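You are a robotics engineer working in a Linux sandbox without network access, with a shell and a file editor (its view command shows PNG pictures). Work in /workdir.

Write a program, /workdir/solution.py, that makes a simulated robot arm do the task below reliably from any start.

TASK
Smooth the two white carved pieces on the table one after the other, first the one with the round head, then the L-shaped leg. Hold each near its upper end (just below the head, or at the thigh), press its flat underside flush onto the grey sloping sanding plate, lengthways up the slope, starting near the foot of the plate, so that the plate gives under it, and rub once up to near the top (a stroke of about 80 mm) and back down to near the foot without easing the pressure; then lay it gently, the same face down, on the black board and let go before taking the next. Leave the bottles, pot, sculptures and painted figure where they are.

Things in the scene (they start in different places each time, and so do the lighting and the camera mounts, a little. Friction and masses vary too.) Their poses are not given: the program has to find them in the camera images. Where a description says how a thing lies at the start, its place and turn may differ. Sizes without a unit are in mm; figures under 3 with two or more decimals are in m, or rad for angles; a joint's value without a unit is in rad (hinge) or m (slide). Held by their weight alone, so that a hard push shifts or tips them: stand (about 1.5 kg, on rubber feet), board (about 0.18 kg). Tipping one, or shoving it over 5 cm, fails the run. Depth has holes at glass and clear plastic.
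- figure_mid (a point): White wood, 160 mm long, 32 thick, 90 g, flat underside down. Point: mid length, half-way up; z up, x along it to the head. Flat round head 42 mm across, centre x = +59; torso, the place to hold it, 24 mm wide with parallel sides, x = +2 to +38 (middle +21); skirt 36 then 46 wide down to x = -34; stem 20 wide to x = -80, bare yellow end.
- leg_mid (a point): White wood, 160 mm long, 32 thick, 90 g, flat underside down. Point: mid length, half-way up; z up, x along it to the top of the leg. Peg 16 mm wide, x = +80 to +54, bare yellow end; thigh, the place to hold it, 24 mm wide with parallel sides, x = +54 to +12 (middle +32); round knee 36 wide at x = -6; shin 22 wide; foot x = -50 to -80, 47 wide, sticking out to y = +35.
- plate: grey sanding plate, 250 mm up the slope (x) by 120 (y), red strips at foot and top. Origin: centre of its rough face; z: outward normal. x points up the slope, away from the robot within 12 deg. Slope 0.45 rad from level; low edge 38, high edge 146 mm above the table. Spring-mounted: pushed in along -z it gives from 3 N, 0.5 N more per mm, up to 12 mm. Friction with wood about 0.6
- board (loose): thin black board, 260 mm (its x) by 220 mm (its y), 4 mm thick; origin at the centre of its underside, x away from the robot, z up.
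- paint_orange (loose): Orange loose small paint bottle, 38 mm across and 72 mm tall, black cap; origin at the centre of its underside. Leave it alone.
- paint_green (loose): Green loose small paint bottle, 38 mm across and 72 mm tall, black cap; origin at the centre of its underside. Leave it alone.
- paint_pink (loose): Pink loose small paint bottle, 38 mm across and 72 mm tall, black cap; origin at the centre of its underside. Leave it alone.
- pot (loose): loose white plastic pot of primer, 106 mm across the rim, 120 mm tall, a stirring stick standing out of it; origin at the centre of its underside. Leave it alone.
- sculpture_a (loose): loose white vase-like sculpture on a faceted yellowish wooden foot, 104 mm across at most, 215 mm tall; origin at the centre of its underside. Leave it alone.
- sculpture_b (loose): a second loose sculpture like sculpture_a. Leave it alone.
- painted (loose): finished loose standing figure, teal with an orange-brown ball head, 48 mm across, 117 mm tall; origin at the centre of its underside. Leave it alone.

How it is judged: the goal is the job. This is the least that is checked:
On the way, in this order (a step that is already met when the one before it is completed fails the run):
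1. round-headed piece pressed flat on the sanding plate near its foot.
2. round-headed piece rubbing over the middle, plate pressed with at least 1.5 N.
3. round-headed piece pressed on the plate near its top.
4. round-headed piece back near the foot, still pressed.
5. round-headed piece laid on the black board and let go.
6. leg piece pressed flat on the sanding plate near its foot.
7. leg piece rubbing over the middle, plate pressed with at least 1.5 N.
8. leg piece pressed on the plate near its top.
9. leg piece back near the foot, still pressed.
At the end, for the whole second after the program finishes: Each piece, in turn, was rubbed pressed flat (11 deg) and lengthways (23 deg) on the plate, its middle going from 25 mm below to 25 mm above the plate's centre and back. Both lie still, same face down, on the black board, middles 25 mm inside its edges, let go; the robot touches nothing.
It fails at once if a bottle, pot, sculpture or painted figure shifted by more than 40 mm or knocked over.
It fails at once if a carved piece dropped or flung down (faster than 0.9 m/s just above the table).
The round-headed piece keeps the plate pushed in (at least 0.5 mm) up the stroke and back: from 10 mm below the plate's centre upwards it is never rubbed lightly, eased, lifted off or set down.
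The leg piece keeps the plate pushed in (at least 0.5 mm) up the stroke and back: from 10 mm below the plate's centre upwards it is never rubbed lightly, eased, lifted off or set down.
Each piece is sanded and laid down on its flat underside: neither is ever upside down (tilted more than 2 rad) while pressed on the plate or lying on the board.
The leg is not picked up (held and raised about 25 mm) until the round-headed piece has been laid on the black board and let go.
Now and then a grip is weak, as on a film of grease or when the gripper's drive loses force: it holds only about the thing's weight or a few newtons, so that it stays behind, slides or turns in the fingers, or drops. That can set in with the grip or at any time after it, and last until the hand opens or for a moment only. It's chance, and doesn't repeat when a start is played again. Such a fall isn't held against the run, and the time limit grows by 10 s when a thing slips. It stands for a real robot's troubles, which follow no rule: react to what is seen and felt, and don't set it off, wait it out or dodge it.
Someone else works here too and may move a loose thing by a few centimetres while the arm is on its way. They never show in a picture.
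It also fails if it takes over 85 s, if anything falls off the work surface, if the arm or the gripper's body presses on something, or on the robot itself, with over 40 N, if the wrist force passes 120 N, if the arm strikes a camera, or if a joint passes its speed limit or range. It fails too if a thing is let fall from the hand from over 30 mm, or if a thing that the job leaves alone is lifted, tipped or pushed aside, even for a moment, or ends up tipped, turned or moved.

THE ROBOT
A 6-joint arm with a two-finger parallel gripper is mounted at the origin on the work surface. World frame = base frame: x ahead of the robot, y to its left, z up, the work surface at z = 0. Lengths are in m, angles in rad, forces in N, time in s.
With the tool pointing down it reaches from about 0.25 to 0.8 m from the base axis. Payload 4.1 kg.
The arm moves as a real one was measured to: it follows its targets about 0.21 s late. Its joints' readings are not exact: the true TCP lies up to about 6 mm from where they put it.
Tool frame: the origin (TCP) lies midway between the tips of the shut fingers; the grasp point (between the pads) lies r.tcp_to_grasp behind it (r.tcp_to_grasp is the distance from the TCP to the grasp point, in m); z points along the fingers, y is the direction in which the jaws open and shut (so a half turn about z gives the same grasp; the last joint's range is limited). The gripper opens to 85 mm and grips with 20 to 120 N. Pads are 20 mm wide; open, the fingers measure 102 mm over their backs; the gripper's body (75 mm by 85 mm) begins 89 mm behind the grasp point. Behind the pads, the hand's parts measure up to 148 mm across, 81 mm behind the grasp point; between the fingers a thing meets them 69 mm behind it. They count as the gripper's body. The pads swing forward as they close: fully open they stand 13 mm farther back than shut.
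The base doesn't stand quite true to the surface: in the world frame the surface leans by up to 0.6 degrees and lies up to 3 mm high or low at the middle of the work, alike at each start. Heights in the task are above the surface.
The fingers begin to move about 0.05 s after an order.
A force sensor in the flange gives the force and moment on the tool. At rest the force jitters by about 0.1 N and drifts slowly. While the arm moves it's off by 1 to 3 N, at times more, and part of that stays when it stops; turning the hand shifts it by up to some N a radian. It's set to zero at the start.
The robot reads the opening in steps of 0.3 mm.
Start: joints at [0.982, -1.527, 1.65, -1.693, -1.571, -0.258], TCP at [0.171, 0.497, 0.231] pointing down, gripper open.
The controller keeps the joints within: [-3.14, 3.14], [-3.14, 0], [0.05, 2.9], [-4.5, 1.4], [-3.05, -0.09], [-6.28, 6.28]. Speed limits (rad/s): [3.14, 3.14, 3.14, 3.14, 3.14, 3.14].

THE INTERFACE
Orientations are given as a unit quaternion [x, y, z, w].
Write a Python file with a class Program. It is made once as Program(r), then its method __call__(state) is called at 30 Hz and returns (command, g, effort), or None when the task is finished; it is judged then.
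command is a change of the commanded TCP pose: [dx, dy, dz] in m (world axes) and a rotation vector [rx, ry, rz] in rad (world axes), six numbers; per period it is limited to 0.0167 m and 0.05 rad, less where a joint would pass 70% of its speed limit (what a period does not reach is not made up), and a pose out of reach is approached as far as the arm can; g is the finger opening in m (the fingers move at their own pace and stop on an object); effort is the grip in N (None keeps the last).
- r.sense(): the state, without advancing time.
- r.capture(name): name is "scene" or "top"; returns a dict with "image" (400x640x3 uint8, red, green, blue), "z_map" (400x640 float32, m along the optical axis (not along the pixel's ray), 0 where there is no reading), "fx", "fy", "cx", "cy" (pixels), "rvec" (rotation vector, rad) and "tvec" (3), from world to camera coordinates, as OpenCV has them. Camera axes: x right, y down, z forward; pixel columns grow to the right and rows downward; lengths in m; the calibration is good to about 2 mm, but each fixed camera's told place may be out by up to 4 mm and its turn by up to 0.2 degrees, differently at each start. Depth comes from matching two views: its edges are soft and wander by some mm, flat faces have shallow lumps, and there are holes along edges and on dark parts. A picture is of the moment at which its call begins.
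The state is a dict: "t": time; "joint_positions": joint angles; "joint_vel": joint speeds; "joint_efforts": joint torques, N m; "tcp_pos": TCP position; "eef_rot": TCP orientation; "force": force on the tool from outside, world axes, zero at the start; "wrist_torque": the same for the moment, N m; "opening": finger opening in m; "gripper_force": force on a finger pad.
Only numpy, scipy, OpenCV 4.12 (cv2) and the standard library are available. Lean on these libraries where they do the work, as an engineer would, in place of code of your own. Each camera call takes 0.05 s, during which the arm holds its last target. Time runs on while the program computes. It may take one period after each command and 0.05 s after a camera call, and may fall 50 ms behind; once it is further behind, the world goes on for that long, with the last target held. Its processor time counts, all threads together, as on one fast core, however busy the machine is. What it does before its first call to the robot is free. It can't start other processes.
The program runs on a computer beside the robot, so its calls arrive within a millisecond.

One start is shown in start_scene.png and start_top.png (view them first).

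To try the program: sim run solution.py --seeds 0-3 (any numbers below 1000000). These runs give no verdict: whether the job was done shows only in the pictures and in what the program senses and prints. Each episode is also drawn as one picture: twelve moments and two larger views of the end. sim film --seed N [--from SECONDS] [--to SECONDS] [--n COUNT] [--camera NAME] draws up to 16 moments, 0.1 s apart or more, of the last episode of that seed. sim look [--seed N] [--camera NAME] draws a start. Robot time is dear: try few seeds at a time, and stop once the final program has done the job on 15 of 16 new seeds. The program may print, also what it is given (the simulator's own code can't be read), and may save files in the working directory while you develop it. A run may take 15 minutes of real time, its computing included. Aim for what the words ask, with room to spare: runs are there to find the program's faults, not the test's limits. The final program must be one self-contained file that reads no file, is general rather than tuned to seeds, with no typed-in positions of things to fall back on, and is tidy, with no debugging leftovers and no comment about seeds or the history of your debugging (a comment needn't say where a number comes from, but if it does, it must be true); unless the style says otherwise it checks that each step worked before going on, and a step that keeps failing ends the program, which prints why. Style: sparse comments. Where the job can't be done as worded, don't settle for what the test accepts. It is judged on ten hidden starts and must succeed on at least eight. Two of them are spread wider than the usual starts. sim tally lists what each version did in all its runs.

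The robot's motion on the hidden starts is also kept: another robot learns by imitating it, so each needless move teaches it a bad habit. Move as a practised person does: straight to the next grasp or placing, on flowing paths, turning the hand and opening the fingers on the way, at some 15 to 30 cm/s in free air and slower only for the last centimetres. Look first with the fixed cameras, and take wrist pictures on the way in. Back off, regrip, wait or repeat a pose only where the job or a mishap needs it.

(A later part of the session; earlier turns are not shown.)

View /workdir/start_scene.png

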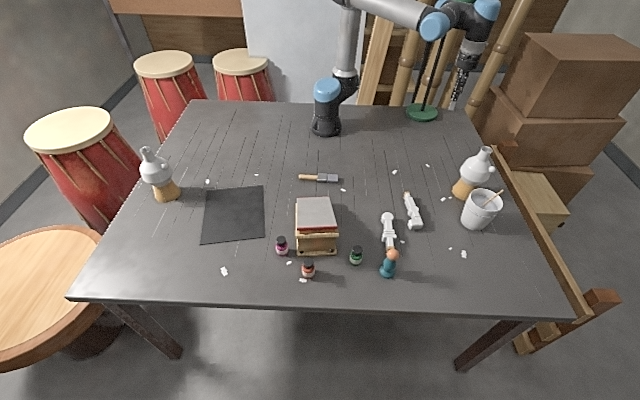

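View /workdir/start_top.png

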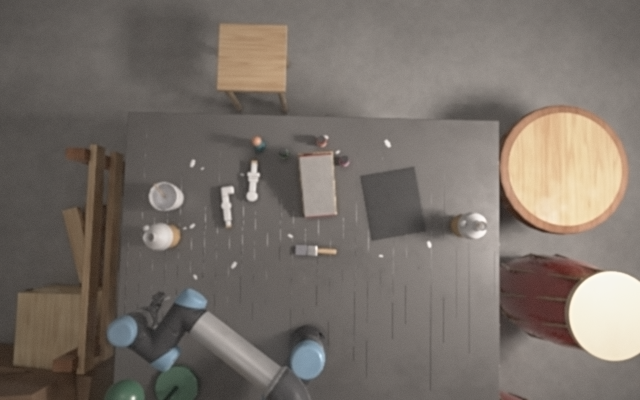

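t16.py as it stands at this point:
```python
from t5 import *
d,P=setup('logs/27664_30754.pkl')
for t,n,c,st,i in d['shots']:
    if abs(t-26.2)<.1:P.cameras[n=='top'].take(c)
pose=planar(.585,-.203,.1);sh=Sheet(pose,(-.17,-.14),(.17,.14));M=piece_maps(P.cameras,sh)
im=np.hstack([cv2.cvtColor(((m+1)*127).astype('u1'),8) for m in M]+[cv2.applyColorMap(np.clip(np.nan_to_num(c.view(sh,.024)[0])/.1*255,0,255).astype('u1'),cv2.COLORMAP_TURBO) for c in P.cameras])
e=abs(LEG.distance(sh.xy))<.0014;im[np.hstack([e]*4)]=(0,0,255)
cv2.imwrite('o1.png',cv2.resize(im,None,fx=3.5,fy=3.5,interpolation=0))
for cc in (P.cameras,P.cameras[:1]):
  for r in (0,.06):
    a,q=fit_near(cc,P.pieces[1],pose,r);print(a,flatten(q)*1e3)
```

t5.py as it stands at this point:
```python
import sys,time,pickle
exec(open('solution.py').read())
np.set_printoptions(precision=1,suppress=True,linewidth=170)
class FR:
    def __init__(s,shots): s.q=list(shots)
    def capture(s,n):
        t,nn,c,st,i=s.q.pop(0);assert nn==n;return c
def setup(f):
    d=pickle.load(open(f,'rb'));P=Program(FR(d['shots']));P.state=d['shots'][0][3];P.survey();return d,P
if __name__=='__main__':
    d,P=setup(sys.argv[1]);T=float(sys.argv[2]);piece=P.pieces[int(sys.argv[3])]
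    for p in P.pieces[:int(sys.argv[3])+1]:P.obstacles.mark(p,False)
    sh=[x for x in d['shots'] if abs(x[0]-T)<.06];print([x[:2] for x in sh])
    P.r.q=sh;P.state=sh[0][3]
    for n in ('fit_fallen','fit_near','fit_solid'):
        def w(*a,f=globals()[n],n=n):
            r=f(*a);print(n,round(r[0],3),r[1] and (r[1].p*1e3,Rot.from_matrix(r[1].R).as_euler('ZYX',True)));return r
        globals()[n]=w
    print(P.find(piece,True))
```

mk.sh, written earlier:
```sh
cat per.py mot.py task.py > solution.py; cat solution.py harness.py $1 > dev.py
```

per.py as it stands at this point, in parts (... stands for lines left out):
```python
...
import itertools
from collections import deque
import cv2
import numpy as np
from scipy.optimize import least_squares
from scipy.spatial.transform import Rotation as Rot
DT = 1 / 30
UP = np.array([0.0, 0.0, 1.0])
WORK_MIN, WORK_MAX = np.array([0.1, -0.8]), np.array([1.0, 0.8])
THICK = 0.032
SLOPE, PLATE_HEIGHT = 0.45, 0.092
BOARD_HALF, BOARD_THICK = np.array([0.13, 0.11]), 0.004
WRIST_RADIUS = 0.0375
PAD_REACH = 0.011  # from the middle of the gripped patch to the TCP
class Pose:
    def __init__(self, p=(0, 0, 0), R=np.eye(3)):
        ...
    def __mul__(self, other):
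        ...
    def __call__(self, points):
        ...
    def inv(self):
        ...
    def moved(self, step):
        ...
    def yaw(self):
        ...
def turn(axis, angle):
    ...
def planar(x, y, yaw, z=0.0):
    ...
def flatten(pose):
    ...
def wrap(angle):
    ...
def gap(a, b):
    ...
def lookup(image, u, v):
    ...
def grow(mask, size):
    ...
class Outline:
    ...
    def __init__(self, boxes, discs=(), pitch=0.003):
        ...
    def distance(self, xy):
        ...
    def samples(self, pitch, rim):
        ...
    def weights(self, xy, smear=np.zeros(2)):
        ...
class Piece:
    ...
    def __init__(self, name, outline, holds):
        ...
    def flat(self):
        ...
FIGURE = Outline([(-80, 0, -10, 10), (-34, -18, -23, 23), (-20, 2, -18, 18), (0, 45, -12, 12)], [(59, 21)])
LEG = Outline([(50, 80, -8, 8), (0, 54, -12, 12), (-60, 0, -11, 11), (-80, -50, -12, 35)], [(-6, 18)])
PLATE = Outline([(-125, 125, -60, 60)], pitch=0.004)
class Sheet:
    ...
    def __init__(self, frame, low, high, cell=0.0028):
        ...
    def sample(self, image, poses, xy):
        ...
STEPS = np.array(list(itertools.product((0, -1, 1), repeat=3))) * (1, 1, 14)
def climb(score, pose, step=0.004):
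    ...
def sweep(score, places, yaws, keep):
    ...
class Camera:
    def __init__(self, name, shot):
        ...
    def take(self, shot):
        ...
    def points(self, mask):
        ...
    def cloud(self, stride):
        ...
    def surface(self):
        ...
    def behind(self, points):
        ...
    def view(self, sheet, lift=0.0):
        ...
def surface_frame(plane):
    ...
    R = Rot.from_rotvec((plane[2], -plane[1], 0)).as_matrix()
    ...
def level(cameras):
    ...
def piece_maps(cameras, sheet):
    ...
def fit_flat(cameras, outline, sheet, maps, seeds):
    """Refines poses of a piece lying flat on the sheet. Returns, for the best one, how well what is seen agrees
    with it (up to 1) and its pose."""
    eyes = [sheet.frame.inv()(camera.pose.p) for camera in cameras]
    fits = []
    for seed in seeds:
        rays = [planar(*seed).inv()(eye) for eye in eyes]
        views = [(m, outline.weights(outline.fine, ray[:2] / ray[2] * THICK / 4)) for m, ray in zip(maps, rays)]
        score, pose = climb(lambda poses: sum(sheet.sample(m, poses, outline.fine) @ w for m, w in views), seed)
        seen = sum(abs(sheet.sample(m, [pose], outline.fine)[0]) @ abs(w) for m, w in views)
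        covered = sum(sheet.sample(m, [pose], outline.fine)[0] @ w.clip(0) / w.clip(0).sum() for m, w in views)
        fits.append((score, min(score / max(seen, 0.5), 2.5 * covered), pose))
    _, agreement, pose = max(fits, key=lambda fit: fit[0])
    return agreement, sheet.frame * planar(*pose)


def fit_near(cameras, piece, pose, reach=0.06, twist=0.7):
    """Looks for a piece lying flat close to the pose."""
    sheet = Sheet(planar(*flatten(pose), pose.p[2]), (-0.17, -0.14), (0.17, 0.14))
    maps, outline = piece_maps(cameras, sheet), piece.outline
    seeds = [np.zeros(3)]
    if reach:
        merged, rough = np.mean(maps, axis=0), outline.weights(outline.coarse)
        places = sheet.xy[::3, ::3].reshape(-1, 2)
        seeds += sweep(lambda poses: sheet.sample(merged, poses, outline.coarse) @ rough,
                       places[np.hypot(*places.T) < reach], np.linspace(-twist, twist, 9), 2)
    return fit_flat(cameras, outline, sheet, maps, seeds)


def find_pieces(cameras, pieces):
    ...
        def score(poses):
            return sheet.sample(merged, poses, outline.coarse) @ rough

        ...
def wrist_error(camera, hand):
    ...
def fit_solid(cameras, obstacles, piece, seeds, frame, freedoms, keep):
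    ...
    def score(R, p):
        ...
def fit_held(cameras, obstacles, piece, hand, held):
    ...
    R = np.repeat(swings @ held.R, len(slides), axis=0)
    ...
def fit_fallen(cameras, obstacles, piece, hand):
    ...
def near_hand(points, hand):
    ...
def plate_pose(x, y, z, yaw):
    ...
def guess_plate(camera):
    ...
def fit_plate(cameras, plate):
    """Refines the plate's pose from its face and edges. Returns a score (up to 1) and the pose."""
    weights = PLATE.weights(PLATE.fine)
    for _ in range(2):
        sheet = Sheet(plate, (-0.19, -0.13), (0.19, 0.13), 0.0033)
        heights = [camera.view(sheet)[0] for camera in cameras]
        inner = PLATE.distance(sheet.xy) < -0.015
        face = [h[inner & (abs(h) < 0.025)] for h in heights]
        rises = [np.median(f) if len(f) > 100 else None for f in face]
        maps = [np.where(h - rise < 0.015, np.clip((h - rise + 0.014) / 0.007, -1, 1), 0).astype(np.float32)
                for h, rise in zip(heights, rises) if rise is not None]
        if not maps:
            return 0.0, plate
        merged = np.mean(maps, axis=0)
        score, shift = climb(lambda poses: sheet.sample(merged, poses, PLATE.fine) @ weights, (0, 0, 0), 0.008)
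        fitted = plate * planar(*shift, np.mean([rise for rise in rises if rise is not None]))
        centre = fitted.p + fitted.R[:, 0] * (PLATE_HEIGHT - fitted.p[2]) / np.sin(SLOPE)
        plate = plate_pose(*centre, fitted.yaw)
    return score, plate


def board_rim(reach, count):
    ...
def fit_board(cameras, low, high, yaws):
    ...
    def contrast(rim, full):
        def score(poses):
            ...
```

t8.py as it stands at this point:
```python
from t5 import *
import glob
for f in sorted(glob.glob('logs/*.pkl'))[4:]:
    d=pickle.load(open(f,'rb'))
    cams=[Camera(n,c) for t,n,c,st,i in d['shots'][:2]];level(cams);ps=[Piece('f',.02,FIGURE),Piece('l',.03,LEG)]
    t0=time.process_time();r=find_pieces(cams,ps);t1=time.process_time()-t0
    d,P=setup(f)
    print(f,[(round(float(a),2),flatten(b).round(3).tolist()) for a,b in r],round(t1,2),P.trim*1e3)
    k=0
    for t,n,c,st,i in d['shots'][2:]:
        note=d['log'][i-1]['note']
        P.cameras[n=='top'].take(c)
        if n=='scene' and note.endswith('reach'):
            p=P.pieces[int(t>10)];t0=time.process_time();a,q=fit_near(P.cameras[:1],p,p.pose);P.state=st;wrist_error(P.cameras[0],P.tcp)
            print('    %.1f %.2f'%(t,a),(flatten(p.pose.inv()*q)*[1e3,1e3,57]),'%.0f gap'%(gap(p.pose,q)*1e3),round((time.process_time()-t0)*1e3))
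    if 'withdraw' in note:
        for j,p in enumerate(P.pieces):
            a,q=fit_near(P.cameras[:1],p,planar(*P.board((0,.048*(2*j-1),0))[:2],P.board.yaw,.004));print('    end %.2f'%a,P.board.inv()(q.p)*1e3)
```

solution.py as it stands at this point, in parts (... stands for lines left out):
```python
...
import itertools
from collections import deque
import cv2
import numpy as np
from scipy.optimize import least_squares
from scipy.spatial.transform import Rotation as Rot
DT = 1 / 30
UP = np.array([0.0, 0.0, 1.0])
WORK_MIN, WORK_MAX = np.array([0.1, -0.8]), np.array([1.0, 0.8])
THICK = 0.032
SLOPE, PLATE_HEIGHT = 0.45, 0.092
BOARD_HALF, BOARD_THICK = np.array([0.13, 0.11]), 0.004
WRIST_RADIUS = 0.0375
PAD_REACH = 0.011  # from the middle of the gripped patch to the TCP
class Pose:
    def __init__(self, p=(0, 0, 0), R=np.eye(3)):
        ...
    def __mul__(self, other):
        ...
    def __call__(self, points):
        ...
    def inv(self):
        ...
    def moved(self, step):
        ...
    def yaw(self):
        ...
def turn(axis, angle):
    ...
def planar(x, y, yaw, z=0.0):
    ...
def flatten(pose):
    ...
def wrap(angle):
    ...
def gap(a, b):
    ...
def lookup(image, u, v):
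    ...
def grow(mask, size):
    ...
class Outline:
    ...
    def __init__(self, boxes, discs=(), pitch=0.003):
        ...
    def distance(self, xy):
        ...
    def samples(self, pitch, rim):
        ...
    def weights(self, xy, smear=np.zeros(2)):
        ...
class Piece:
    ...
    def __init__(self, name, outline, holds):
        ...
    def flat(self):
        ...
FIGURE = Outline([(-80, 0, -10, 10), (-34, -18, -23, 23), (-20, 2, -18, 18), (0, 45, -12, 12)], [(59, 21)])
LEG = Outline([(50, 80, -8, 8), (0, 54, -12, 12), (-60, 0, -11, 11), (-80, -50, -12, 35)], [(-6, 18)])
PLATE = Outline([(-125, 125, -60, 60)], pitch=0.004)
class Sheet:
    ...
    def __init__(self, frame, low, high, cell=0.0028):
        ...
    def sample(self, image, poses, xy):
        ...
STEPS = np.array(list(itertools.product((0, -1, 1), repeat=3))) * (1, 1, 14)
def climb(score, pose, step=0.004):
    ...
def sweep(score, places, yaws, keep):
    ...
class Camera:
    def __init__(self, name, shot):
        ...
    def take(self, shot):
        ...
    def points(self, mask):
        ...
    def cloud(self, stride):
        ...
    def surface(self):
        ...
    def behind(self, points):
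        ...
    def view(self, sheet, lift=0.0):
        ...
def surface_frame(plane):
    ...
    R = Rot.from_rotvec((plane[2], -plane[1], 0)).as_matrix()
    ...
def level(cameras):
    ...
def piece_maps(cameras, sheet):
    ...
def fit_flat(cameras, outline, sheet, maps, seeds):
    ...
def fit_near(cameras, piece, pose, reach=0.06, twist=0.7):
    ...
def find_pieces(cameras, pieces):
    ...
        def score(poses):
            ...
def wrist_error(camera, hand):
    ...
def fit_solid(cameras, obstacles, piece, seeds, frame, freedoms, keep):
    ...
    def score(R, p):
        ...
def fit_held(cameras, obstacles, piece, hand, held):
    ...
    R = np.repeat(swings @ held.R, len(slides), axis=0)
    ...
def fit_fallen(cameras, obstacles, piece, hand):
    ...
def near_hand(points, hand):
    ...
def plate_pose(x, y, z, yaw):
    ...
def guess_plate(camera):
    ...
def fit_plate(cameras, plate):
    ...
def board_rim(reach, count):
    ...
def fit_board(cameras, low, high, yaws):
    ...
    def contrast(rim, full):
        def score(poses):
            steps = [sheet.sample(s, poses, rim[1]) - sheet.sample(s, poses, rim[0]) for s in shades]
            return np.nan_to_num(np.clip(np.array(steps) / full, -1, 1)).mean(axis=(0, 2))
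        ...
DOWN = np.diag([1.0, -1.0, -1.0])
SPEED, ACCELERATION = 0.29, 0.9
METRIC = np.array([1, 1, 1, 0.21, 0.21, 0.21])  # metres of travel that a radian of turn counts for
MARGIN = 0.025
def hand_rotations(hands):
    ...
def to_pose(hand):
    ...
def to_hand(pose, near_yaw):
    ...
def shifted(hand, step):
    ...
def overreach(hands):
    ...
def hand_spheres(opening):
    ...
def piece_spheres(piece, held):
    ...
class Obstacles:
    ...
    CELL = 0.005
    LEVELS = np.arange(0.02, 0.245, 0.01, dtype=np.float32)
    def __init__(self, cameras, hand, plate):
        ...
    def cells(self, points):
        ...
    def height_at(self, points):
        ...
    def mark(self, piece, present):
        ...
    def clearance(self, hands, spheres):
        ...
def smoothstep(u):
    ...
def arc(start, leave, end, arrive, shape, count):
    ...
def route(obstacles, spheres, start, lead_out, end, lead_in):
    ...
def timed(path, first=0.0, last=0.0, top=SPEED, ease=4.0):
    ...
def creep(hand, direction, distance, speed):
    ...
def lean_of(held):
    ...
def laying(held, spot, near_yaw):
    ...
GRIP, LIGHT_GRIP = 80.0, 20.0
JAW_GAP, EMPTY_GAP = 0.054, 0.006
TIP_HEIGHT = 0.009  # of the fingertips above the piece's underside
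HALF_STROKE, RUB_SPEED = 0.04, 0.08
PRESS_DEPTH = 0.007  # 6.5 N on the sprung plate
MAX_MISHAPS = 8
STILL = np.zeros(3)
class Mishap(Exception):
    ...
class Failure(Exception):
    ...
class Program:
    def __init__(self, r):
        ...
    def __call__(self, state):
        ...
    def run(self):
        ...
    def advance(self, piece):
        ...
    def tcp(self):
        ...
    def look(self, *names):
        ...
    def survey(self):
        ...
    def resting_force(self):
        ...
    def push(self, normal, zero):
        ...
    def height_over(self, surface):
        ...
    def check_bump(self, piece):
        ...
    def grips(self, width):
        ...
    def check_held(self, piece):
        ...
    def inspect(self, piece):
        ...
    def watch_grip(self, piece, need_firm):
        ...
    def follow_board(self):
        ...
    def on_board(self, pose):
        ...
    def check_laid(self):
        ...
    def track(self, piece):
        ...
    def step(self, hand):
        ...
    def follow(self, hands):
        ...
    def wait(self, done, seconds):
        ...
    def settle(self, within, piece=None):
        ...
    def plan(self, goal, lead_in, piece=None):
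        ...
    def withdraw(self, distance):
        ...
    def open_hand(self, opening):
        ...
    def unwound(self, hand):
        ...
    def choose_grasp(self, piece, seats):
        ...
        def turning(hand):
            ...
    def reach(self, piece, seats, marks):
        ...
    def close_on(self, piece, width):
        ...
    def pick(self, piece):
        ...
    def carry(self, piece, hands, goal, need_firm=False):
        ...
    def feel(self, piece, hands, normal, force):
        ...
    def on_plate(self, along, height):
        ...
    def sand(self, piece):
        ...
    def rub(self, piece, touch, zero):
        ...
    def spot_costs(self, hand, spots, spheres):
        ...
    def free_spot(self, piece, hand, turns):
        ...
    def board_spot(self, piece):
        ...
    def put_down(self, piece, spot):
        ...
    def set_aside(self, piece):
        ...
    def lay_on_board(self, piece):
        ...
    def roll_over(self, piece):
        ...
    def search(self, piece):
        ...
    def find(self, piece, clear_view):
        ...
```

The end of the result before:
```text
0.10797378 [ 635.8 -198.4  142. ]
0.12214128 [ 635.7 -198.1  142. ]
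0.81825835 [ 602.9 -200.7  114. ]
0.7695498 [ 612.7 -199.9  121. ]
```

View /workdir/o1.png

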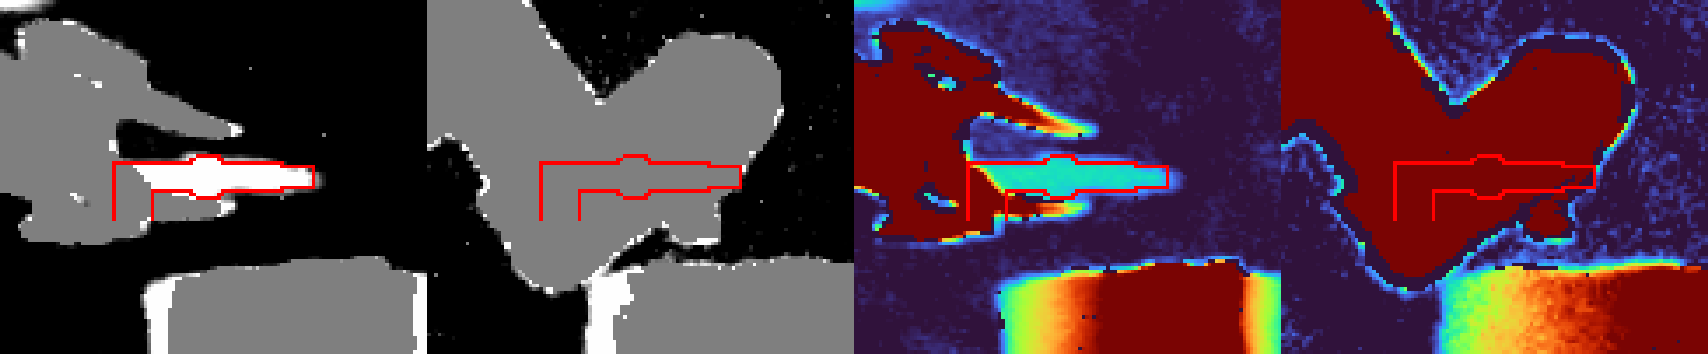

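```bash
cd /workdir; python3 - <<'E'
def sub(s,a,b):
    assert a in s,a
    return s.replace(a,b)
s=open('per.py').read()
s=sub(s,'''

STEPS = ''','''
    def match(self, evidence, poses, xy, weights):
        """Scores a template. Free space round it earns nothing, lest it be drawn away from what is hidden."""
        values = self.sample(evidence, poses, xy)
        return values @ weights.clip(0) + values.clip(0) @ weights.clip(None, 0)


STEPS = ''')
s=sub(s,"sum(sheet.sample(m, poses, outline.fine) @ w for m, w in views), seed)","sum(sheet.match(m, poses, outline.fine, w) for m, w in views), seed)")
a=s.index("        seen = sum(abs(sheet.sample");b=s.index("    _, agreement, pose = max(fits")
s=s[:a]+'''        values = np.concatenate([sheet.sample(m, [pose], outline.fine)[0] for m in maps])
        weights = np.concatenate([w for _, w in views])
        agreement = values @ weights / max(abs(values) @ abs(weights), 0.5)
        covered = len(maps) * values @ weights.clip(0) / weights.clip(0).sum()
        fits.append((score, min(agreement, 2.5 * covered), pose))
'''+s[b:]
s=s.replace("sheet.sample(merged, poses, outline.coarse) @ rough","sheet.match(merged, poses, outline.coarse, rough)")
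s=sub(s,"sheet.sample(merged, poses, PLATE.fine) @ weights, (0, 0, 0), 0.008)","sheet.match(merged, poses, PLATE.fine, weights), (0, 0, 0), 0.008)")
s=sub(s,"    return score, plate\n","    return score / weights.clip(0).sum(), plate\n")
open('per.py','w').write(s)
E
sh mk.sh; python3 t16.py; cat > t8.py <<'E'
from t5 import *
import glob
G=[];seen=set()
for f in sorted(glob.glob('logs/*.pkl'))[4:]:
    d=pickle.load(open(f,'rb'))
    cams=[Camera(n,c) for t,n,c,st,i in d['shots'][:2]];level(cams);ps=[Piece('f',FIGURE,[(0,0,0)]),Piece('l',LEG,[(0,0,0)])]
    r=find_pieces(cams,ps)
    d,P=setup(f);key=tuple(P.plate.p.round(2));o=[]
    if key in seen: continue
    seen.add(key)
    for t,n,c,st,i in d['shots'][2:]:
        note=d['log'][i-1]['note']
        P.cameras[n=='top'].take(c)
        if n=='scene' and note.endswith('reach'):
            p=P.pieces[int(t>10)];a,q=fit_near(P.cameras[:1],p,p.pose)
            if a>.6:o.append('%.2f/%.0f'%(a,gap(p.pose,q)*1e3))
    print(f[5:10],[round(float(a),2) for a,b in r],'plate %.2f'%fit_plate(cams,guess_plate(cams[1]))[0],(Pose(*d['plate']).inv()(P.plate.p)*1e3),'board %.2f'%fit_board(cams,WORK_MIN,WORK_MAX,np.arange(-15,16)*.1)[0],*o)
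E
export OMP_NUM_THREADS=1 OPENBLAS_NUM_THREADS=1; python3 t8.py
```

```text
0.9399775 [ 582.  -203.3  107. ]
0.9378031 [ 582.4 -203.   107. ]
0.94488513 [ 582.  -203.3  114. ]
0.94307387 [ 581.9 -203.   107. ]
26642 [0.94, 0.96] plate 0.90 [-0.1 -0.3  0. ] board 0.82 0.97/1 0.97/0 0.97/1 0.97/2
26643 [0.93, 0.93] plate 0.83 [ 0.1 -0.7 -0. ] board 0.63 0.98/2 0.98/2 0.98/2 0.98/2
26643 [0.96, 0.95] plate 0.90 [-0.1 -0.3  0. ] board 0.87 0.97/26 0.99/27 0.97/3 0.96/3
26654 [0.94, 0.96] plate 0.88 [ 0.1 -0.5 -0. ] board 0.89 0.95/20 0.97/21 0.95/19 0.95/16 0.98/1 0.97/2
26725 [0.96, 0.96] plate 0.82 [-0.  -0.1  0. ] board 0.66 0.97/1 0.98/2 0.97/2 0.98/3
26727 [0.92, 0.94] plate 0.84 [ 0.   0.2 -0. ] board 0.85 0.98/3 0.98/2 0.98/5 0.96/4
26728 [0.98, 0.96] plate 0.91 [-0.  -0.2  0. ] board 0.75 0.98/2 0.98/1 0.96/2 0.97/2
26736 [0.94, 0.94] plate 0.85 [ 0.   0.1 -0. ] board 0.86 0.96/3 0.96/4 0.96/2 0.98/2
26750 [0.95, 0.89] plate 0.84 [ 0.   0.5 -0. ] board 0.78 0.98/4 0.98/5 0.99/3
26755 [0.96, 0.93] plate 0.80 [-0.  -0.6  0. ] board 0.80 0.97/1 0.98/15 0.97/2 0.98/2
26759 [0.94, 0.93] plate 0.87 [ 0.  -0.1 -0. ] board 0.72 0.97/6 0.97/27 0.96/2 0.97/2
26772 [0.93, 0.93] plate 0.85 [ 0.   0.2 -0. ] board 0.77 0.97/2 0.96/3 0.96/0 0.97/1
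26958 [0.96, 0.95] plate 0.90 [ 0.1 -0.1 -0. ] board 0.79 0.98/31 0.92/35 0.96/86 0.95/87 0.98/2 0.98/2
26961 [0.97, 0.96] plate 0.88 [-0.  -0.5  0. ] board 0.52 0.98/3 0.98/3 0.98/1 0.96/2
27194 [0.92, 0.93] plate 0.84 [ 0.   0.4 -0. ] board 0.71 0.98/5 0.98/4 0.94/3 0.98/2
27199 [0.9, 0.92] plate 0.84 [-0.1 -0.1  0. ] board 0.56 0.98/21 0.98/21 0.95/5 0.95/8 0.95/3 0.96/4
27317 [0.97, 0.94] plate 0.87 [-0.   0.3  0. ] board 0.47 0.99/2 0.98/1
27327 [0.97, 0.93] plate 0.86 [ 0.  -0.3 -0. ] board 0.75 0.98/33 0.97/36 0.97/5 0.97/3
27334 [0.97, 0.94] plate 0.88 [-0.  -0.6  0. ] board 0.77 0.99/3 0.98/1 0.95/2 0.94/1 0.96/2 0.94/2
27449 [0.95, 0.94] plate 0.88 [ 0.  -0.1 -0. ] board 0.70 0.98/3 0.97/2 0.97/1 0.97/2
27457 [0.97, 0.97] plate 0.86 [ 0.   0.3 -0. ] board 0.82 0.96/28 0.95/29 0.98/2 0.98/1 0.96/59 0.97/130 0.98/128
27469 [0.96, 0.95] plate 0.85 [ 0.  -0.1 -0. ] board 0.82 0.97/3 0.97/2 0.96/106 0.98/1 0.97/3
27595 [0.93, 0.95] plate 0.82 [ 0.1 -1.1 -0. ] board 0.81 0.98/1 0.99/3 0.94/2 0.95/4 0.92/201 0.94/205
27653 [0.92, 0.94] plate 0.81 [ 0.  -0.3 -0. ] board 0.77 0.99/27 0.98/28 0.97/4 0.98/4
27657 [0.93, 0.93] plate 0.91 [ 0.   0.1 -0. ] board 0.79 0.98/37 0.99/37 0.98/49 0.99/49 0.97/1 0.97/1
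27664 [0.93, 0.87] plate 0.81 [-0.1 -0.1  0. ] board 0.71 0.98/2 0.97/1 0.95/2 0.96/3
27671 [0.96, 0.96] plate 0.82 [-0.  -0.2  0. ] board 0.53 0.98/1 0.98/2 0.98/2 0.98/2 0.98/2 0.99/2 0.97/2
```

```bash
cd /workdir; cat > t17.py <<'E'
from t5 import *
import glob
seen=set();ims=[]
for f in sorted(glob.glob('logs/*.pkl'))[4:]:
    d,P=setup(f);key=tuple(P.plate.p.round(2))
    if key in seen: continue
    seen.add(key);b=P.board;cams=P.cameras;Y=np.arange(-15,16)*.1
    per=[fit_board([c],b.p[:2]-.135,b.p[:2]+.135+.02,[b.yaw]) for c in cams]
    wide=[fit_board([c],b.p[:2]-.2,b.p[:2]+.2,b.yaw+np.arange(-3,4)*.1) for c in cams]
    other=fit_board(cams,np.array([.1,b.p[1]+.1]),WORK_MAX,Y)[0]
    s=fit_board(cams,WORK_MIN,WORK_MAX,Y)[0]
    print(f[5:10],'%.2f'%s,['%.2f/%.0f'%(a,gap(q,b)*1e3) for a,q in wide],'false %.2f'%other,flatten(b)*1e3)
    if s<.6: ims.append(np.vstack([c.view(Sheet(b,(-.22,-.2),(.22,.2),.0012))[1][...,::-1] for c in cams]))
cv2.imwrite('o1.png',np.hstack(ims))
E
python3 t17.py
```

View /workdir/o1.png

```text
26642 0.85 ['0.95/0', '0.74/0'] false 0.19 [ 590.  -396.5  106. ]
26643 0.65 ['0.55/2', '0.78/2'] false 0.13 [ 606.5 -321.   -51. ]
26643 0.86 ['1.00/2', '0.77/3'] false 0.19 [ 425. -310. -166.]
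26654 0.89 ['1.00/3', '0.78/1'] false 0.15 [ 455.  -263.5 -222. ]
26725 0.75 ['0.74/2', '0.84/4'] false 0.15 [ 537.5 -265.5 -228. ]
26727 0.92 ['1.00/1', '0.85/1'] false 0.17 [ 572. -193.  162.]
26728 0.74 ['0.83/3', '0.75/4'] false 0.17 [ 593.  -280.5 -157. ]
26736 0.85 ['0.99/2', '0.73/1'] false 0.20 [ 496.  -309.5  -86. ]
26750 0.76 ['0.93/2', '0.65/3'] false 0.16 [ 580.  -302.5  170. ]
26755 0.90 ['0.97/2', '0.83/1'] false 0.16 [ 573. -320.  -63.]
26759 0.72 ['0.73/2', '0.75/2'] false 0.18 [ 590. -382.  209.]
26772 0.84 ['0.93/1', '0.76/1'] false 0.18 [ 554.5 -356.5 -187. ]
26958 0.80 ['0.94/2', '0.66/2'] false 0.17 [ 397. -268. -251.]
26961 0.54 ['0.34/3', '0.81/4'] false 0.18 [ 422.  -338.5 -191. ]
27194 0.78 ['0.73/1', '0.85/1'] false 0.21 [ 555.5 -373.   114. ]
27199 0.65 ['0.61/1', '0.70/2'] false 0.21 [ 431.5 -407.5  172. ]
27317 0.46 ['0.31/2', '0.65/2'] false 0.22 [ 625. -353.  -79.]
27327 0.79 ['0.74/1', '0.85/1'] false 0.24 [ 595.5 -276.    36. ]
27334 0.81 ['0.99/3', '0.68/3'] false 0.17 [ 438.5 -381.5   42. ]
27449 0.72 ['0.89/3', '0.58/2'] false 0.24 [ 598.5 -393.  -201. ]
27457 0.82 ['0.94/1', '0.71/1'] false 0.18 [ 609. -303.  245.]
27469 0.82 ['0.93/1', '0.73/1'] false 0.20 [ 440.5 -317.    21. ]
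27595 0.89 ['0.99/2', '0.84/3'] false 0.15 [ 578.5 -255.5  166. ]
27653 0.79 ['0.88/2', '0.69/1'] false 0.18 [ 633.5 -268.  -142. ]
27657 0.83 ['0.98/4', '0.69/1'] false 0.20 [ 453.5 -298.5 -199. ]
27664 0.80 ['0.99/3', '0.66/3'] false 0.19 [ 467.5 -340.5 -164. ]
27671 0.53 ['0.43/1', '0.65/1'] false 0.17 [ 584.5 -396.5  142. ]
```

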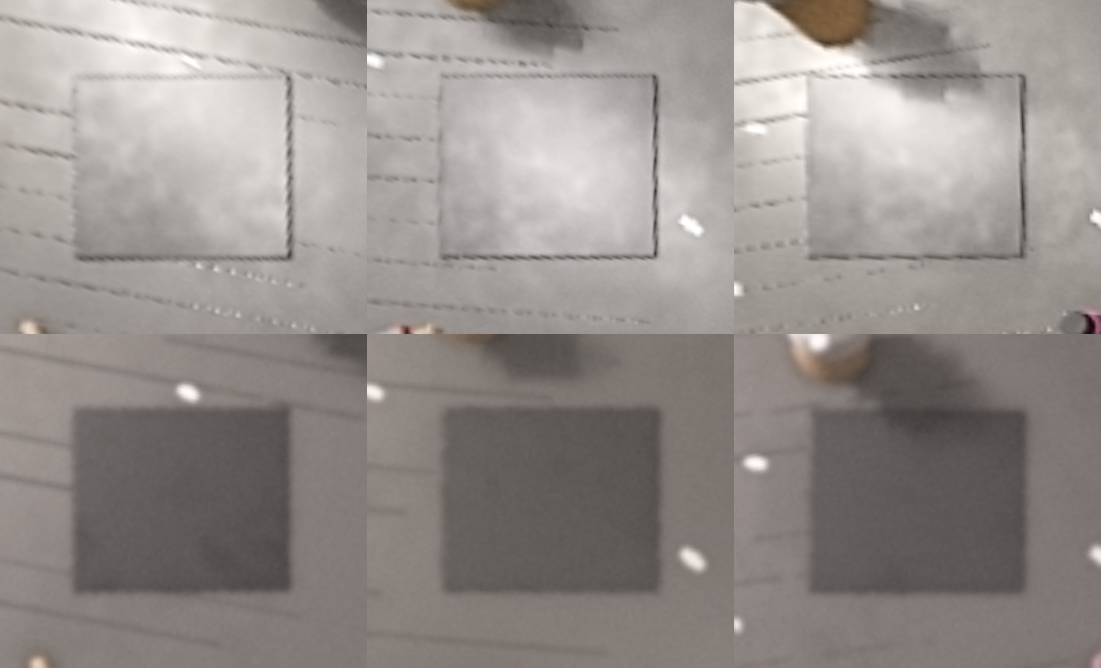

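```bash
cd /workdir; sed -i 's/-1, 1)).mean(axis=(0, 2))/-1, 1)).mean(2).clip(0).mean(0)/' per.py; sh mk.sh; sed -n 1,470p solution.py
```

```bash
cd /workdir; sed -n '470,860p' solution.py
```

```bash
cd /workdir; sed -n '860,$p' solution.py
```

```text
"""Sands two carved pieces on a sloping, sprung plate and lays them on a board.

Planning is done in the table frame (z = 0 on the surface). A piece's frame lies in the middle of its underside.
"""
import itertools
from collections import deque

import cv2
import numpy as np
from scipy.optimize import least_squares
from scipy.spatial.transform import Rotation as Rot

DT = 1 / 30
UP = np.array([0.0, 0.0, 1.0])
WORK_MIN, WORK_MAX = np.array([0.1, -0.8]), np.array([1.0, 0.8])
THICK = 0.032
SLOPE, PLATE_HEIGHT = 0.45, 0.092
BOARD_HALF, BOARD_THICK = np.array([0.13, 0.11]), 0.004
WRIST_RADIUS = 0.0375
PAD_REACH = 0.011  # from the middle of the gripped patch to the TCP


class Pose:
    def __init__(self, p=(0, 0, 0), R=np.eye(3)):
        self.p, self.R = np.array(p, float), np.array(R, float)

    def __mul__(self, other):
        return Pose(self.p + self.R @ other.p, self.R @ other.R)

    def __call__(self, points):
        return np.asarray(points) @ self.R.T + self.p

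    def inv(self):
        return Pose(-self.R.T @ self.p, self.R.T)

    def moved(self, step):
        return Pose(self.p + step, self.R)

    @property
    def yaw(self):
        return np.arctan2(self.R[1, 0], self.R[0, 0])


def turn(axis, angle):
    return Rot.from_euler(axis, angle).as_matrix()


def planar(x, y, yaw, z=0.0):
    return Pose((x, y, z), turn("z", yaw))


def flatten(pose):
    return np.array([pose.p[0], pose.p[1], pose.yaw])


def wrap(angle):
    return (angle + np.pi) % (2 * np.pi) - np.pi


def gap(a, b):
    """How far two poses differ, as the shift of a point some 8 cm from their origin."""
    return np.linalg.norm(a.p - b.p) + 0.08 * Rot.from_matrix(a.R.T @ b.R).magnitude()


# ---------------------------------------------------------------- vision

def lookup(image, u, v):
    return cv2.remap(image, np.asarray(u, np.float32), np.asarray(v, np.float32), cv2.INTER_LINEAR)


def grow(mask, size):
    return cv2.dilate(mask.astype(np.uint8), np.ones((size, size), np.uint8)) > 0


class Outline:
    """A flat shape made of boxes (x0, x1, y0, y1) and discs (x, radius), in mm."""

    def __init__(self, boxes, discs=(), pitch=0.003):
        self.boxes, self.discs, self.pitch = boxes, discs, pitch
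        self.fine, self.coarse = self.samples(pitch, 0.017), self.samples(2.5 * pitch, 0.013)

    def distance(self, xy):
        x, y = 1000 * xy[..., 0], 1000 * xy[..., 1]
        parts = [np.maximum(np.maximum(x0 - x, x - x1), np.maximum(y0 - y, y - y1)) for x0, x1, y0, y1 in self.boxes]
        parts += [np.hypot(x - centre, y) - radius for centre, radius in self.discs]
        return np.min(parts, axis=0) / 1000

    def samples(self, pitch, rim):
        line = (np.arange(-60, 60, dtype=np.float32) + 0.5) * pitch
        xy = np.stack(np.meshgrid(line, line), -1).reshape(-1, 2)
        return xy[abs(self.distance(xy) + 0.003) < rim + 0.003]

    def weights(self, xy, smear=np.zeros(2)):
        """Template values: positive inside, negative outside the shape swept from -smear to +smear."""
        d = np.min([self.distance(xy + k * smear) for k in (-1, 0, 1)], axis=0)
        w = np.clip(-2 * d / self.pitch, -1, 1)
        return (w / abs(w).sum()).astype(np.float32)


class Piece:
    """Holds are (x, y, width) in mm: first the one to sand by, then others by which to pull it out of a tight place."""

    def __init__(self, name, outline, holds):
        self.name, self.outline, self.holds = name, outline, np.array(holds) / 1000
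        self.pose, self.shift = None, 0.0
        self.sanded = self.laid = self.checked = self.lost = self.slipped = False
        grid = outline.samples(0.001, 0.002)
        rim = grid[abs(outline.distance(grid)) < 0.0006]
        rim = rim[np.unique(np.floor(rim / 0.008), axis=0, return_index=True)[1]]
        out = np.array([outline.distance(rim + d) - outline.distance(rim - d) for d in 0.002 * np.eye(2)]).T
        out /= np.linalg.norm(out, axis=1, keepdims=True) + 1e-9
        face = outline.samples(0.007, 0.03)
        face = face[outline.distance(face) < -0.003]
        self.skin = np.vstack([np.insert(xy, 2, z, 1) for xy, z in
                               ((rim, THICK / 4), (rim, 0.75 * THICK), (face, 0), (face, THICK))])
        normals = np.vstack([np.insert(out, 2, 0, 1)] * 2 + [np.tile(n, (len(face), 1)) for n in (-UP, UP)])
        self.probes = np.vstack([self.skin - 0.004 * normals, self.skin + 0.004 * normals]).astype(np.float32)

    @property
    def flat(self):
        return self.pose.R[2, 2] > 0.9999 and self.pose.p[2] <= BOARD_THICK


FIGURE = Outline([(-80, 0, -10, 10), (-34, -18, -23, 23), (-20, 2, -18, 18), (0, 45, -12, 12)], [(59, 21)])
LEG = Outline([(50, 80, -8, 8), (0, 54, -12, 12), (-60, 0, -11, 11), (-80, -50, -12, 35)], [(-6, 18)])
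PLATE = Outline([(-125, 125, -60, 60)], pitch=0.004)


class Sheet:
    """A grid laid on the x-y plane of a frame."""

    def __init__(self, frame, low, high, cell=0.0028):
        self.frame, self.low, self.cell = frame, np.array(low, float), cell
        xs, ys = (np.arange(a, b, cell).astype(np.float32) for a, b in zip(low, high))
        self.xy = np.stack(np.meshgrid(xs, ys), -1)

    def sample(self, image, poses, xy):
        """Image values under the points xy, one row for each of the poses (x, y, yaw)."""
        poses = np.asarray(poses, np.float32)
        c, s = np.cos(poses[:, 2:]) / self.cell, np.sin(poses[:, 2:]) / self.cell
        at = ((poses[:, :2] - self.low) / self.cell).astype(np.float32)
        return lookup(image, at[:, :1] + c * xy[:, 0] - s * xy[:, 1], at[:, 1:] + s * xy[:, 0] + c * xy[:, 1])

    def match(self, evidence, poses, xy, weights):
        """Scores a template. Free space round it earns nothing, lest it be drawn away from what is hidden."""
        values = self.sample(evidence, poses, xy)
        return values @ weights.clip(0) + values.clip(0) @ weights.clip(None, 0)


STEPS = np.array(list(itertools.product((0, -1, 1), repeat=3))) * (1, 1, 14)


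def climb(score, pose, step=0.004):
    """Pattern search over (x, y, yaw). Returns the best score and its pose."""
    pose = np.array(pose, float)
    for _ in range(20):
        values = score(pose + step * STEPS)
        best = np.argmax(values)
        pose += step * STEPS[best]
        if best == 0:
            step /= 2
            if step < 0.0004:
                break
    return values[best], pose


def sweep(score, places, yaws, keep):
    """The best place for each yaw; of those, the best few that differ from each other."""
    found, kept = [], []
    for yaw in yaws:
        poses = np.c_[places, np.full(len(places), yaw)]
        values = score(poses)
        found.append((values.max(), poses[values.argmax()]))
    for _, pose in sorted(found, key=lambda f: -f[0]):
        if all(np.hypot(*(pose - other)[:2]) > 0.03 or abs(wrap(pose[2] - other[2])) > 0.3 for other in kept):
            kept.append(pose)
            if len(kept) == keep:
                break
    return kept


class Camera:
    def __init__(self, name, shot):
        self.name, self.scale = name, 1.0
        self.f, self.c = np.array([shot["fx"], shot["fy"]]), np.array([shot["cx"], shot["cy"]])
        self.pose = Pose(np.ravel(shot["tvec"]), cv2.Rodrigues(np.array(shot["rvec"], float))[0]).inv()
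        self.take(shot)

    def take(self, shot):
        self.image, self.depth = shot["image"], shot["z_map"] * np.float32(self.scale)
        self.smooth = cv2.medianBlur(self.depth, 3)
        grey = cv2.cvtColor(self.image, cv2.COLOR_RGB2GRAY).astype(np.float32)
        self.pale = np.clip((grey / np.median(grey[150:250:4, 160:480:4]) - 0.75) * 4, 0, 1)

    def points(self, mask):
        v, u = np.nonzero(mask & (self.depth > 0))
        z = self.depth[v, u][:, None]
        return self.pose(np.c_[(np.c_[u, v] - self.c) / self.f * z, z])

    def cloud(self, stride):
        """Points seen, without those smeared across jumps in depth."""
        mask = np.zeros(self.depth.shape, bool)
        mask[::stride, ::stride] = True
        return self.points(mask & (cv2.morphologyEx(self.depth, cv2.MORPH_GRADIENT, np.ones((3, 3))) < 0.06))

    def surface(self):
        """The table's plane: its height in the middle of the work and its two gradients."""
        p = self.cloud(4) - np.r_[(WORK_MIN + WORK_MAX) / 2, 0]
        p = p[(abs(p) < (0.33, 0.55, 0.025)).all(1)]
        terms, keep = np.c_[np.ones(len(p)), p[:, :2]], np.ones(len(p), bool)
        for _ in range(4):
            plane = np.linalg.lstsq(terms[keep], p[keep, 2], rcond=None)[0]
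            error = p[:, 2] - terms @ plane
            keep = abs(error) < 2.5 * error[keep].std()
        return plane

    def behind(self, points):
        """How far each point lies behind the surface seen in its direction, and how pale that surface is."""
        p = cv2.transform(points, np.c_[self.pose.inv().R, self.pose.inv().p])
        u, v = (p[..., i] / p[..., 2] * float(self.f[i]) + float(self.c[i]) for i in (0, 1))
        return p[..., 2] - lookup(self.smooth, u, v), lookup(self.pale, u, v)

    def view(self, sheet, lift=0.0):
        """Looks at the sheet's cells, raised by lift. Returns the height over the sheet of what is seen
        (NaN where there is no reading) and its colour."""
        to_camera = self.pose.inv() * sheet.frame * Pose(lift * UP)
        p = cv2.transform(sheet.xy, np.c_[to_camera.R[:, :2], to_camera.p])
        z = p[..., 2]
        u, v = (p[..., i] / z * float(self.f[i]) + float(self.c[i]) for i in (0, 1))
        known = lookup((self.depth > 0).astype(np.float32), u, v)
        depth = lookup(self.depth, u, v) / np.maximum(known, 0.01)
        height = float(lift) + float(to_camera.inv().p[2]) * (1 - depth / z)
        height[known < 0.3] = np.nan
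        return height, lookup(self.image, u, v)


def surface_frame(plane):
    middle = np.r_[(WORK_MIN + WORK_MAX) / 2, 0]
    R = Rot.from_rotvec((plane[2], -plane[1], 0)).as_matrix()
    return Pose(middle + plane[0] * UP - R @ middle, R)


def level(cameras):
    """Makes the cameras agree on the table, puts them in its frame and returns that frame's world pose."""
    planes = [camera.surface() for camera in cameras]
    mean = np.mean(planes, axis=0) * (0.5, 1, 1)  # the surface is known to lie close to z = 0
    table = surface_frame(mean)
    for camera, plane in zip(cameras, planes):
        own = surface_frame(plane).inv() * camera.pose
        camera.pose = Pose(table.inv()(camera.pose.p), own.R)
        camera.scale = camera.pose.p[2] / own.p[2]
        camera.take({"image": camera.image, "z_map": camera.depth})
    return table


def piece_maps(cameras, sheet):
    """For each camera: +1 where the top of a lying piece could be, -1 where there is none, 0 where hidden."""
    maps = []
    for camera in cameras:
        height, _ = camera.view(sheet, 0.75 * THICK)
        evidence = np.nan_to_num(np.clip((height - THICK / 2) / 0.01, -1, 1))
        evidence[grow(height > THICK + 0.022, 3)] = 0
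        maps.append(evidence)
    return maps


def fit_flat(cameras, outline, sheet, maps, seeds):
    """Refines poses of a piece lying flat on the sheet. Returns, for the best one, how well what is seen agrees
    with it (up to 1) and its pose."""
    eyes = [sheet.frame.inv()(camera.pose.p) for camera in cameras]
    fits = []
    for seed in seeds:
        rays = [planar(*seed).inv()(eye) for eye in eyes]
        views = [(m, outline.weights(outline.fine, ray[:2] / ray[2] * THICK / 4)) for m, ray in zip(maps, rays)]
        score, pose = climb(lambda poses: sum(sheet.match(m, poses, outline.fine, w) for m, w in views), seed)
        values = np.concatenate([sheet.sample(m, [pose], outline.fine)[0] for m in maps])
        weights = np.concatenate([w for _, w in views])
        agreement = values @ weights / max(abs(values) @ abs(weights), 0.5)
        covered = len(maps) * values @ weights.clip(0) / weights.clip(0).sum()
        fits.append((score, min(agreement, 2.5 * covered), pose))
    _, agreement, pose = max(fits, key=lambda fit: fit[0])
    return agreement, sheet.frame * planar(*pose)


def fit_near(cameras, piece, pose, reach=0.06, twist=0.7):
    """Looks for a piece lying flat close to the pose."""
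    sheet = Sheet(planar(*flatten(pose), pose.p[2]), (-0.17, -0.14), (0.17, 0.14))
    maps, outline = piece_maps(cameras, sheet), piece.outline
    seeds = [np.zeros(3)]
    if reach:
        merged, rough = np.mean(maps, axis=0), outline.weights(outline.coarse)
        places = sheet.xy[::3, ::3].reshape(-1, 2)
        seeds += sweep(lambda poses: sheet.match(merged, poses, outline.coarse, rough),
                       places[np.hypot(*places.T) < reach], np.linspace(-twist, twist, 9), 2)
    return fit_flat(cameras, outline, sheet, maps, seeds)


def find_pieces(cameras, pieces):
    """Tries each piece on each blob of the right height. Returns an agreement and a pose for each piece."""
    sheet = Sheet(Pose(), WORK_MIN, WORK_MAX)
    maps = piece_maps(cameras, sheet)
    merged = np.mean(maps, axis=0)
    count, labels, stats, _ = cv2.connectedComponentsWithStats((cv2.blur(merged, (3, 3)) > 0.45).astype(np.uint8))
    blobs = [sheet.xy[::2, ::2][labels[::2, ::2] == label] for label in range(1, count) if stats[label, 4] > 150]
    fits = []
    for piece in pieces:
        outline, rough = piece.outline, piece.outline.weights(piece.outline.coarse)

        def score(poses):
            return sheet.match(merged, poses, outline.coarse, rough)

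        seeds = [sweep(score, blob[::len(blob) // 250 + 1], np.arange(40) * np.pi / 20, 3) for blob in blobs]
        seeds = sorted(seeds, key=lambda poses: -score(poses[:1])[0])[:3]
        fits.append([fit_flat(cameras, outline, sheet, maps, poses) for poses in seeds])
    pairs = [(a, b) for a, b in itertools.product(*fits) if np.linalg.norm(a[1].p - b[1].p) > 0.03]
    return max(pairs, key=lambda pair: pair[0][0] + pair[1][0], default=[(0.0, None)] * 2)


def wrist_error(camera, hand):
    """Where the cylinder behind the gripper is seen, relative to where the joint readings put it."""
    p = hand.inv()(camera.cloud(1))
    p = p[(np.hypot(p[:, 0], p[:, 1]) < 0.06) & (abs(p[:, 2] + 0.18) < 0.03), :2]
    if len(p) < 80:
        return np.zeros(3)
    fit = least_squares(lambda centre: np.linalg.norm(p - centre, axis=1) - WRIST_RADIUS, (0, 0), loss="cauchy", f_scale=0.002)
    return hand.R[:, :2] @ fit.x * (1, 1, 0) * (np.hypot(*fit.x) < 0.016)


def fit_solid(cameras, obstacles, piece, seeds, frame, freedoms, keep):
    """Fits a piece in any attitude. Seeds are its rotations and positions in the frame; freedoms says which of
    x, y, z and the turns about the frame's axes may vary. Returns the best score and pose."""
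    def score(R, p):
        points = piece.probes @ np.swapaxes(frame.R @ R, 1, 2).astype(np.float32) + frame(p)[:, None].astype(np.float32)
        inner = np.split(points, 2, axis=1)[0]
        above = inner[..., 2] - obstacles.height_at(inner)
        total = 0
        for camera in cameras:
            depth, pale = camera.behind(points)
            within, without = np.split(np.clip(depth / 0.008 + 0.5, 0, 1), 2, axis=1)
            seen = (within - without) * pale[:, :len(piece.skin)] * (above > 0.006)
            total = total + (seen - 0.7 * (1 - within)).mean(1)
        return total / len(cameras) - np.clip(-above / 0.01 - 1.5, 0, 1).mean(1)

    moves = np.vstack([np.zeros(6), np.eye(6)[freedoms], -np.eye(6)[freedoms]])
    R, p = seeds
    best = np.argsort(-score(R, p))[:keep]
    R, p, size, rows = R[best], p[best], np.full(len(best), 0.005), np.arange(len(best))
    for _ in range(22):
        steps = size[:, None, None] * moves
        spin = Rot.from_rotvec(steps[..., 3:].reshape(-1, 3) / 0.05).as_matrix().reshape(len(R), -1, 3, 3)
        tried_R = spin @ R[:, None]
        tried_p = p[:, None] + steps[..., :3] + (R[:, None] - tried_R) @ (UP * THICK / 2)
        values = score(tried_R.reshape(-1, 3, 3), tried_p.reshape(-1, 3)).reshape(len(R), -1)
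        choice = values.argmax(1)
        R, p, size = tried_R[rows, choice], tried_p[rows, choice], np.where(choice == 0, size / 2, size)
        if size.max() < 0.0005:
            break
    best = values.max(1).argmax()
    return values[best].max(), Pose(p[best], R[best])


def fit_held(cameras, obstacles, piece, hand, held):
    """Where the piece sits in the hand: it can slide between the pads and swing about them. Returns None unless
    that fits clearly better than the pose it was thought to have."""
    pad = -PAD_REACH * UP
    swings = Rot.from_rotvec(np.outer(np.arange(-12, 3) * 0.18, held.R[:, 1])).as_matrix()
    slides = np.array(list(itertools.product((0, -0.012, 0.012), (-0.004, 0.004), (0, -0.008, 0.008))))
    R = np.repeat(swings @ held.R, len(slides), axis=0)
    p = ((pad + swings @ (held.p - pad))[:, None] + slides).reshape(-1, 3)
    score, pose = fit_solid(cameras, obstacles, piece, (R, p), hand, [0, 1, 2, 4], 4)
    errors = np.array(list(itertools.product((0,), (-0.004, 0.004), (-0.002, 0.002, 0.005))))
    unmoved, _ = fit_solid(cameras, obstacles, piece, (np.array([held.R] * 6), held.p + errors), hand, [0, 1], 3)
    return pose if score > max(unmoved, 0) + 0.1 else None


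def fit_fallen(cameras, obstacles, piece, hand):
    """Looks for a piece, on any of its sides, among the points that stand out from the known things."""
    p = np.vstack([camera.cloud(1) for camera in cameras])
    p = p[(p > (*WORK_MIN, 0.017)).all(1) & (p < (*WORK_MAX, 0.19)).all(1)]
    on_arm = near_hand(p, hand) | (np.hypot(p[:, 0], p[:, 1]) < np.where(p[:, 2] > 0.06, 0.27, 0.12))
    p = p[(p[:, 2] > obstacles.height_at(p) + 0.012) & ~on_arm]
    row, column = obstacles.cells(p)
    counts = np.zeros(obstacles.heights.shape, np.float32)
    np.add.at(counts, (row, column), 1)
    labels = cv2.connectedComponents(grow(cv2.blur(counts, (3, 3)) > 0.8, 5).astype(np.uint8))[1][row, column]
    sizes = np.bincount(labels, minlength=2)
    fits = [(0.0, None)]
    for label in 1 + np.argsort(-sizes[1:])[:2]:
        if sizes[label] < 60:
            break
        cluster = p[labels == label]
        axis = np.linalg.eigh(np.cov(cluster.T))[1][:, 2]
        frame = Pose(cluster.mean(0) - 0.01 * UP, turn("z", np.arctan2(axis[1], axis[0])) @ turn("y", -np.arcsin(axis[2])))
        for quarters in range(4):
            R = np.array([turn("z", half_turn) @ turn("x", quarters * np.pi / 2) for half_turn in (0, np.pi)] * 5)
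            places = np.outer(np.arange(10) // 2 - 2, (0.012, 0, 0)) - R[:, :, 2] * THICK / 2
            score, pose = fit_solid(cameras, obstacles, piece, (R, places), frame, [0, 1, 2, 4, 5], 3)
            fits.append((score * (1 if quarters else 1.15), frame * pose))
    return max(fits, key=lambda fit: fit[0])


def near_hand(points, hand):
    local = hand.inv()(points)
    return (local[:, 2] < 0.02) & (np.hypot(local[:, 0], local[:, 1]) < np.clip(0.05 - local[:, 2], 0, 0.11))


def plate_pose(x, y, z, yaw):
    return Pose((x, y, z), turn("z", yaw) @ turn("y", -SLOPE))


def guess_plate(camera):
    """The place where most points fit a plane of the plate's slope."""
    p = camera.cloud(2)
    p = p[(p > (*WORK_MIN, 0.04)).all(1) & (p < (*WORK_MAX, 0.145)).all(1)]
    best = p[:0]
    for yaw in np.arange(-0.35, 0.36, 0.07):
        offset = p @ plate_pose(0, 0, 0, yaw).R[:, 2]
        counts, edges = np.histogram(offset, np.arange(-0.7, 0.3, 0.004))
        on = p[abs(offset - edges[np.convolve(counts, np.ones(3), "same").argmax()] - 0.002) < 0.008]
        if len(on) > len(best):
            best, pose = on, plate_pose(*np.median(on, axis=0), yaw)
    return pose if len(best) else None


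def fit_plate(cameras, plate):
    """Refines the plate's pose from its face and edges. Returns a score (up to 1) and the pose."""
    weights = PLATE.weights(PLATE.fine)
    for _ in range(2):
        sheet = Sheet(plate, (-0.19, -0.13), (0.19, 0.13), 0.0033)
        heights = [camera.view(sheet)[0] for camera in cameras]
        inner = PLATE.distance(sheet.xy) < -0.015
        face = [h[inner & (abs(h) < 0.025)] for h in heights]
        rises = [np.median(f) if len(f) > 100 else None for f in face]
        maps = [np.where(h - rise < 0.015, np.clip((h - rise + 0.014) / 0.007, -1, 1), 0).astype(np.float32)
                for h, rise in zip(heights, rises) if rise is not None]
        if not maps:
            return 0.0, plate
        merged = np.mean(maps, axis=0)
        score, shift = climb(lambda poses: sheet.match(merged, poses, PLATE.fine, weights), (0, 0, 0), 0.008)
        fitted = plate * planar(*shift, np.mean([rise for rise in rises if rise is not None]))
        centre = fitted.p + fitted.R[:, 0] * (PLATE_HEIGHT - fitted.p[2]) / np.sin(SLOPE)
        plate = plate_pose(*centre, fitted.yaw)
    return score / weights.clip(0).sum(), plate


def board_rim(reach, count):
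    """Pairs of points just inside and just outside the board's edges."""
    along = np.linspace(-0.85, 0.85, count)
    sides = [(np.array(n), np.array(n[::-1])) for n in ((1, 0), (-1, 0), (0, 1), (0, -1))]
    return [np.vstack([(n + along[:, None] * t) * BOARD_HALF + n * d for n, t in sides]).astype(np.float32)
            for d in (-reach, reach)]


def fit_board(cameras, low, high, yaws):
    """Finds the board as a rectangle that is darker inside than outside. Returns a score (up to 1) and its pose."""
    sheet = Sheet(Pose(), low, high, 0.004)
    shades = []
    for camera in cameras:
        height, colour = camera.view(sheet, BOARD_THICK / 2)
        shade = np.log(cv2.GaussianBlur(colour.astype(np.float32).mean(2), (3, 3), 0) + 5)
        shade[grow(abs(cv2.blur(np.nan_to_num(height), (3, 3))) > 0.017, 3)] = np.nan
        shade[[0, -1]] = shade[:, [0, -1]] = np.nan
        shades.append(shade)

    def contrast(rim, full):
        def score(poses):
            steps = [sheet.sample(s, poses, rim[1]) - sheet.sample(s, poses, rim[0]) for s in shades]
            return np.nan_to_num(np.clip(np.array(steps) / full, -1, 1)).mean(2).clip(0).mean(0)
        return score
```

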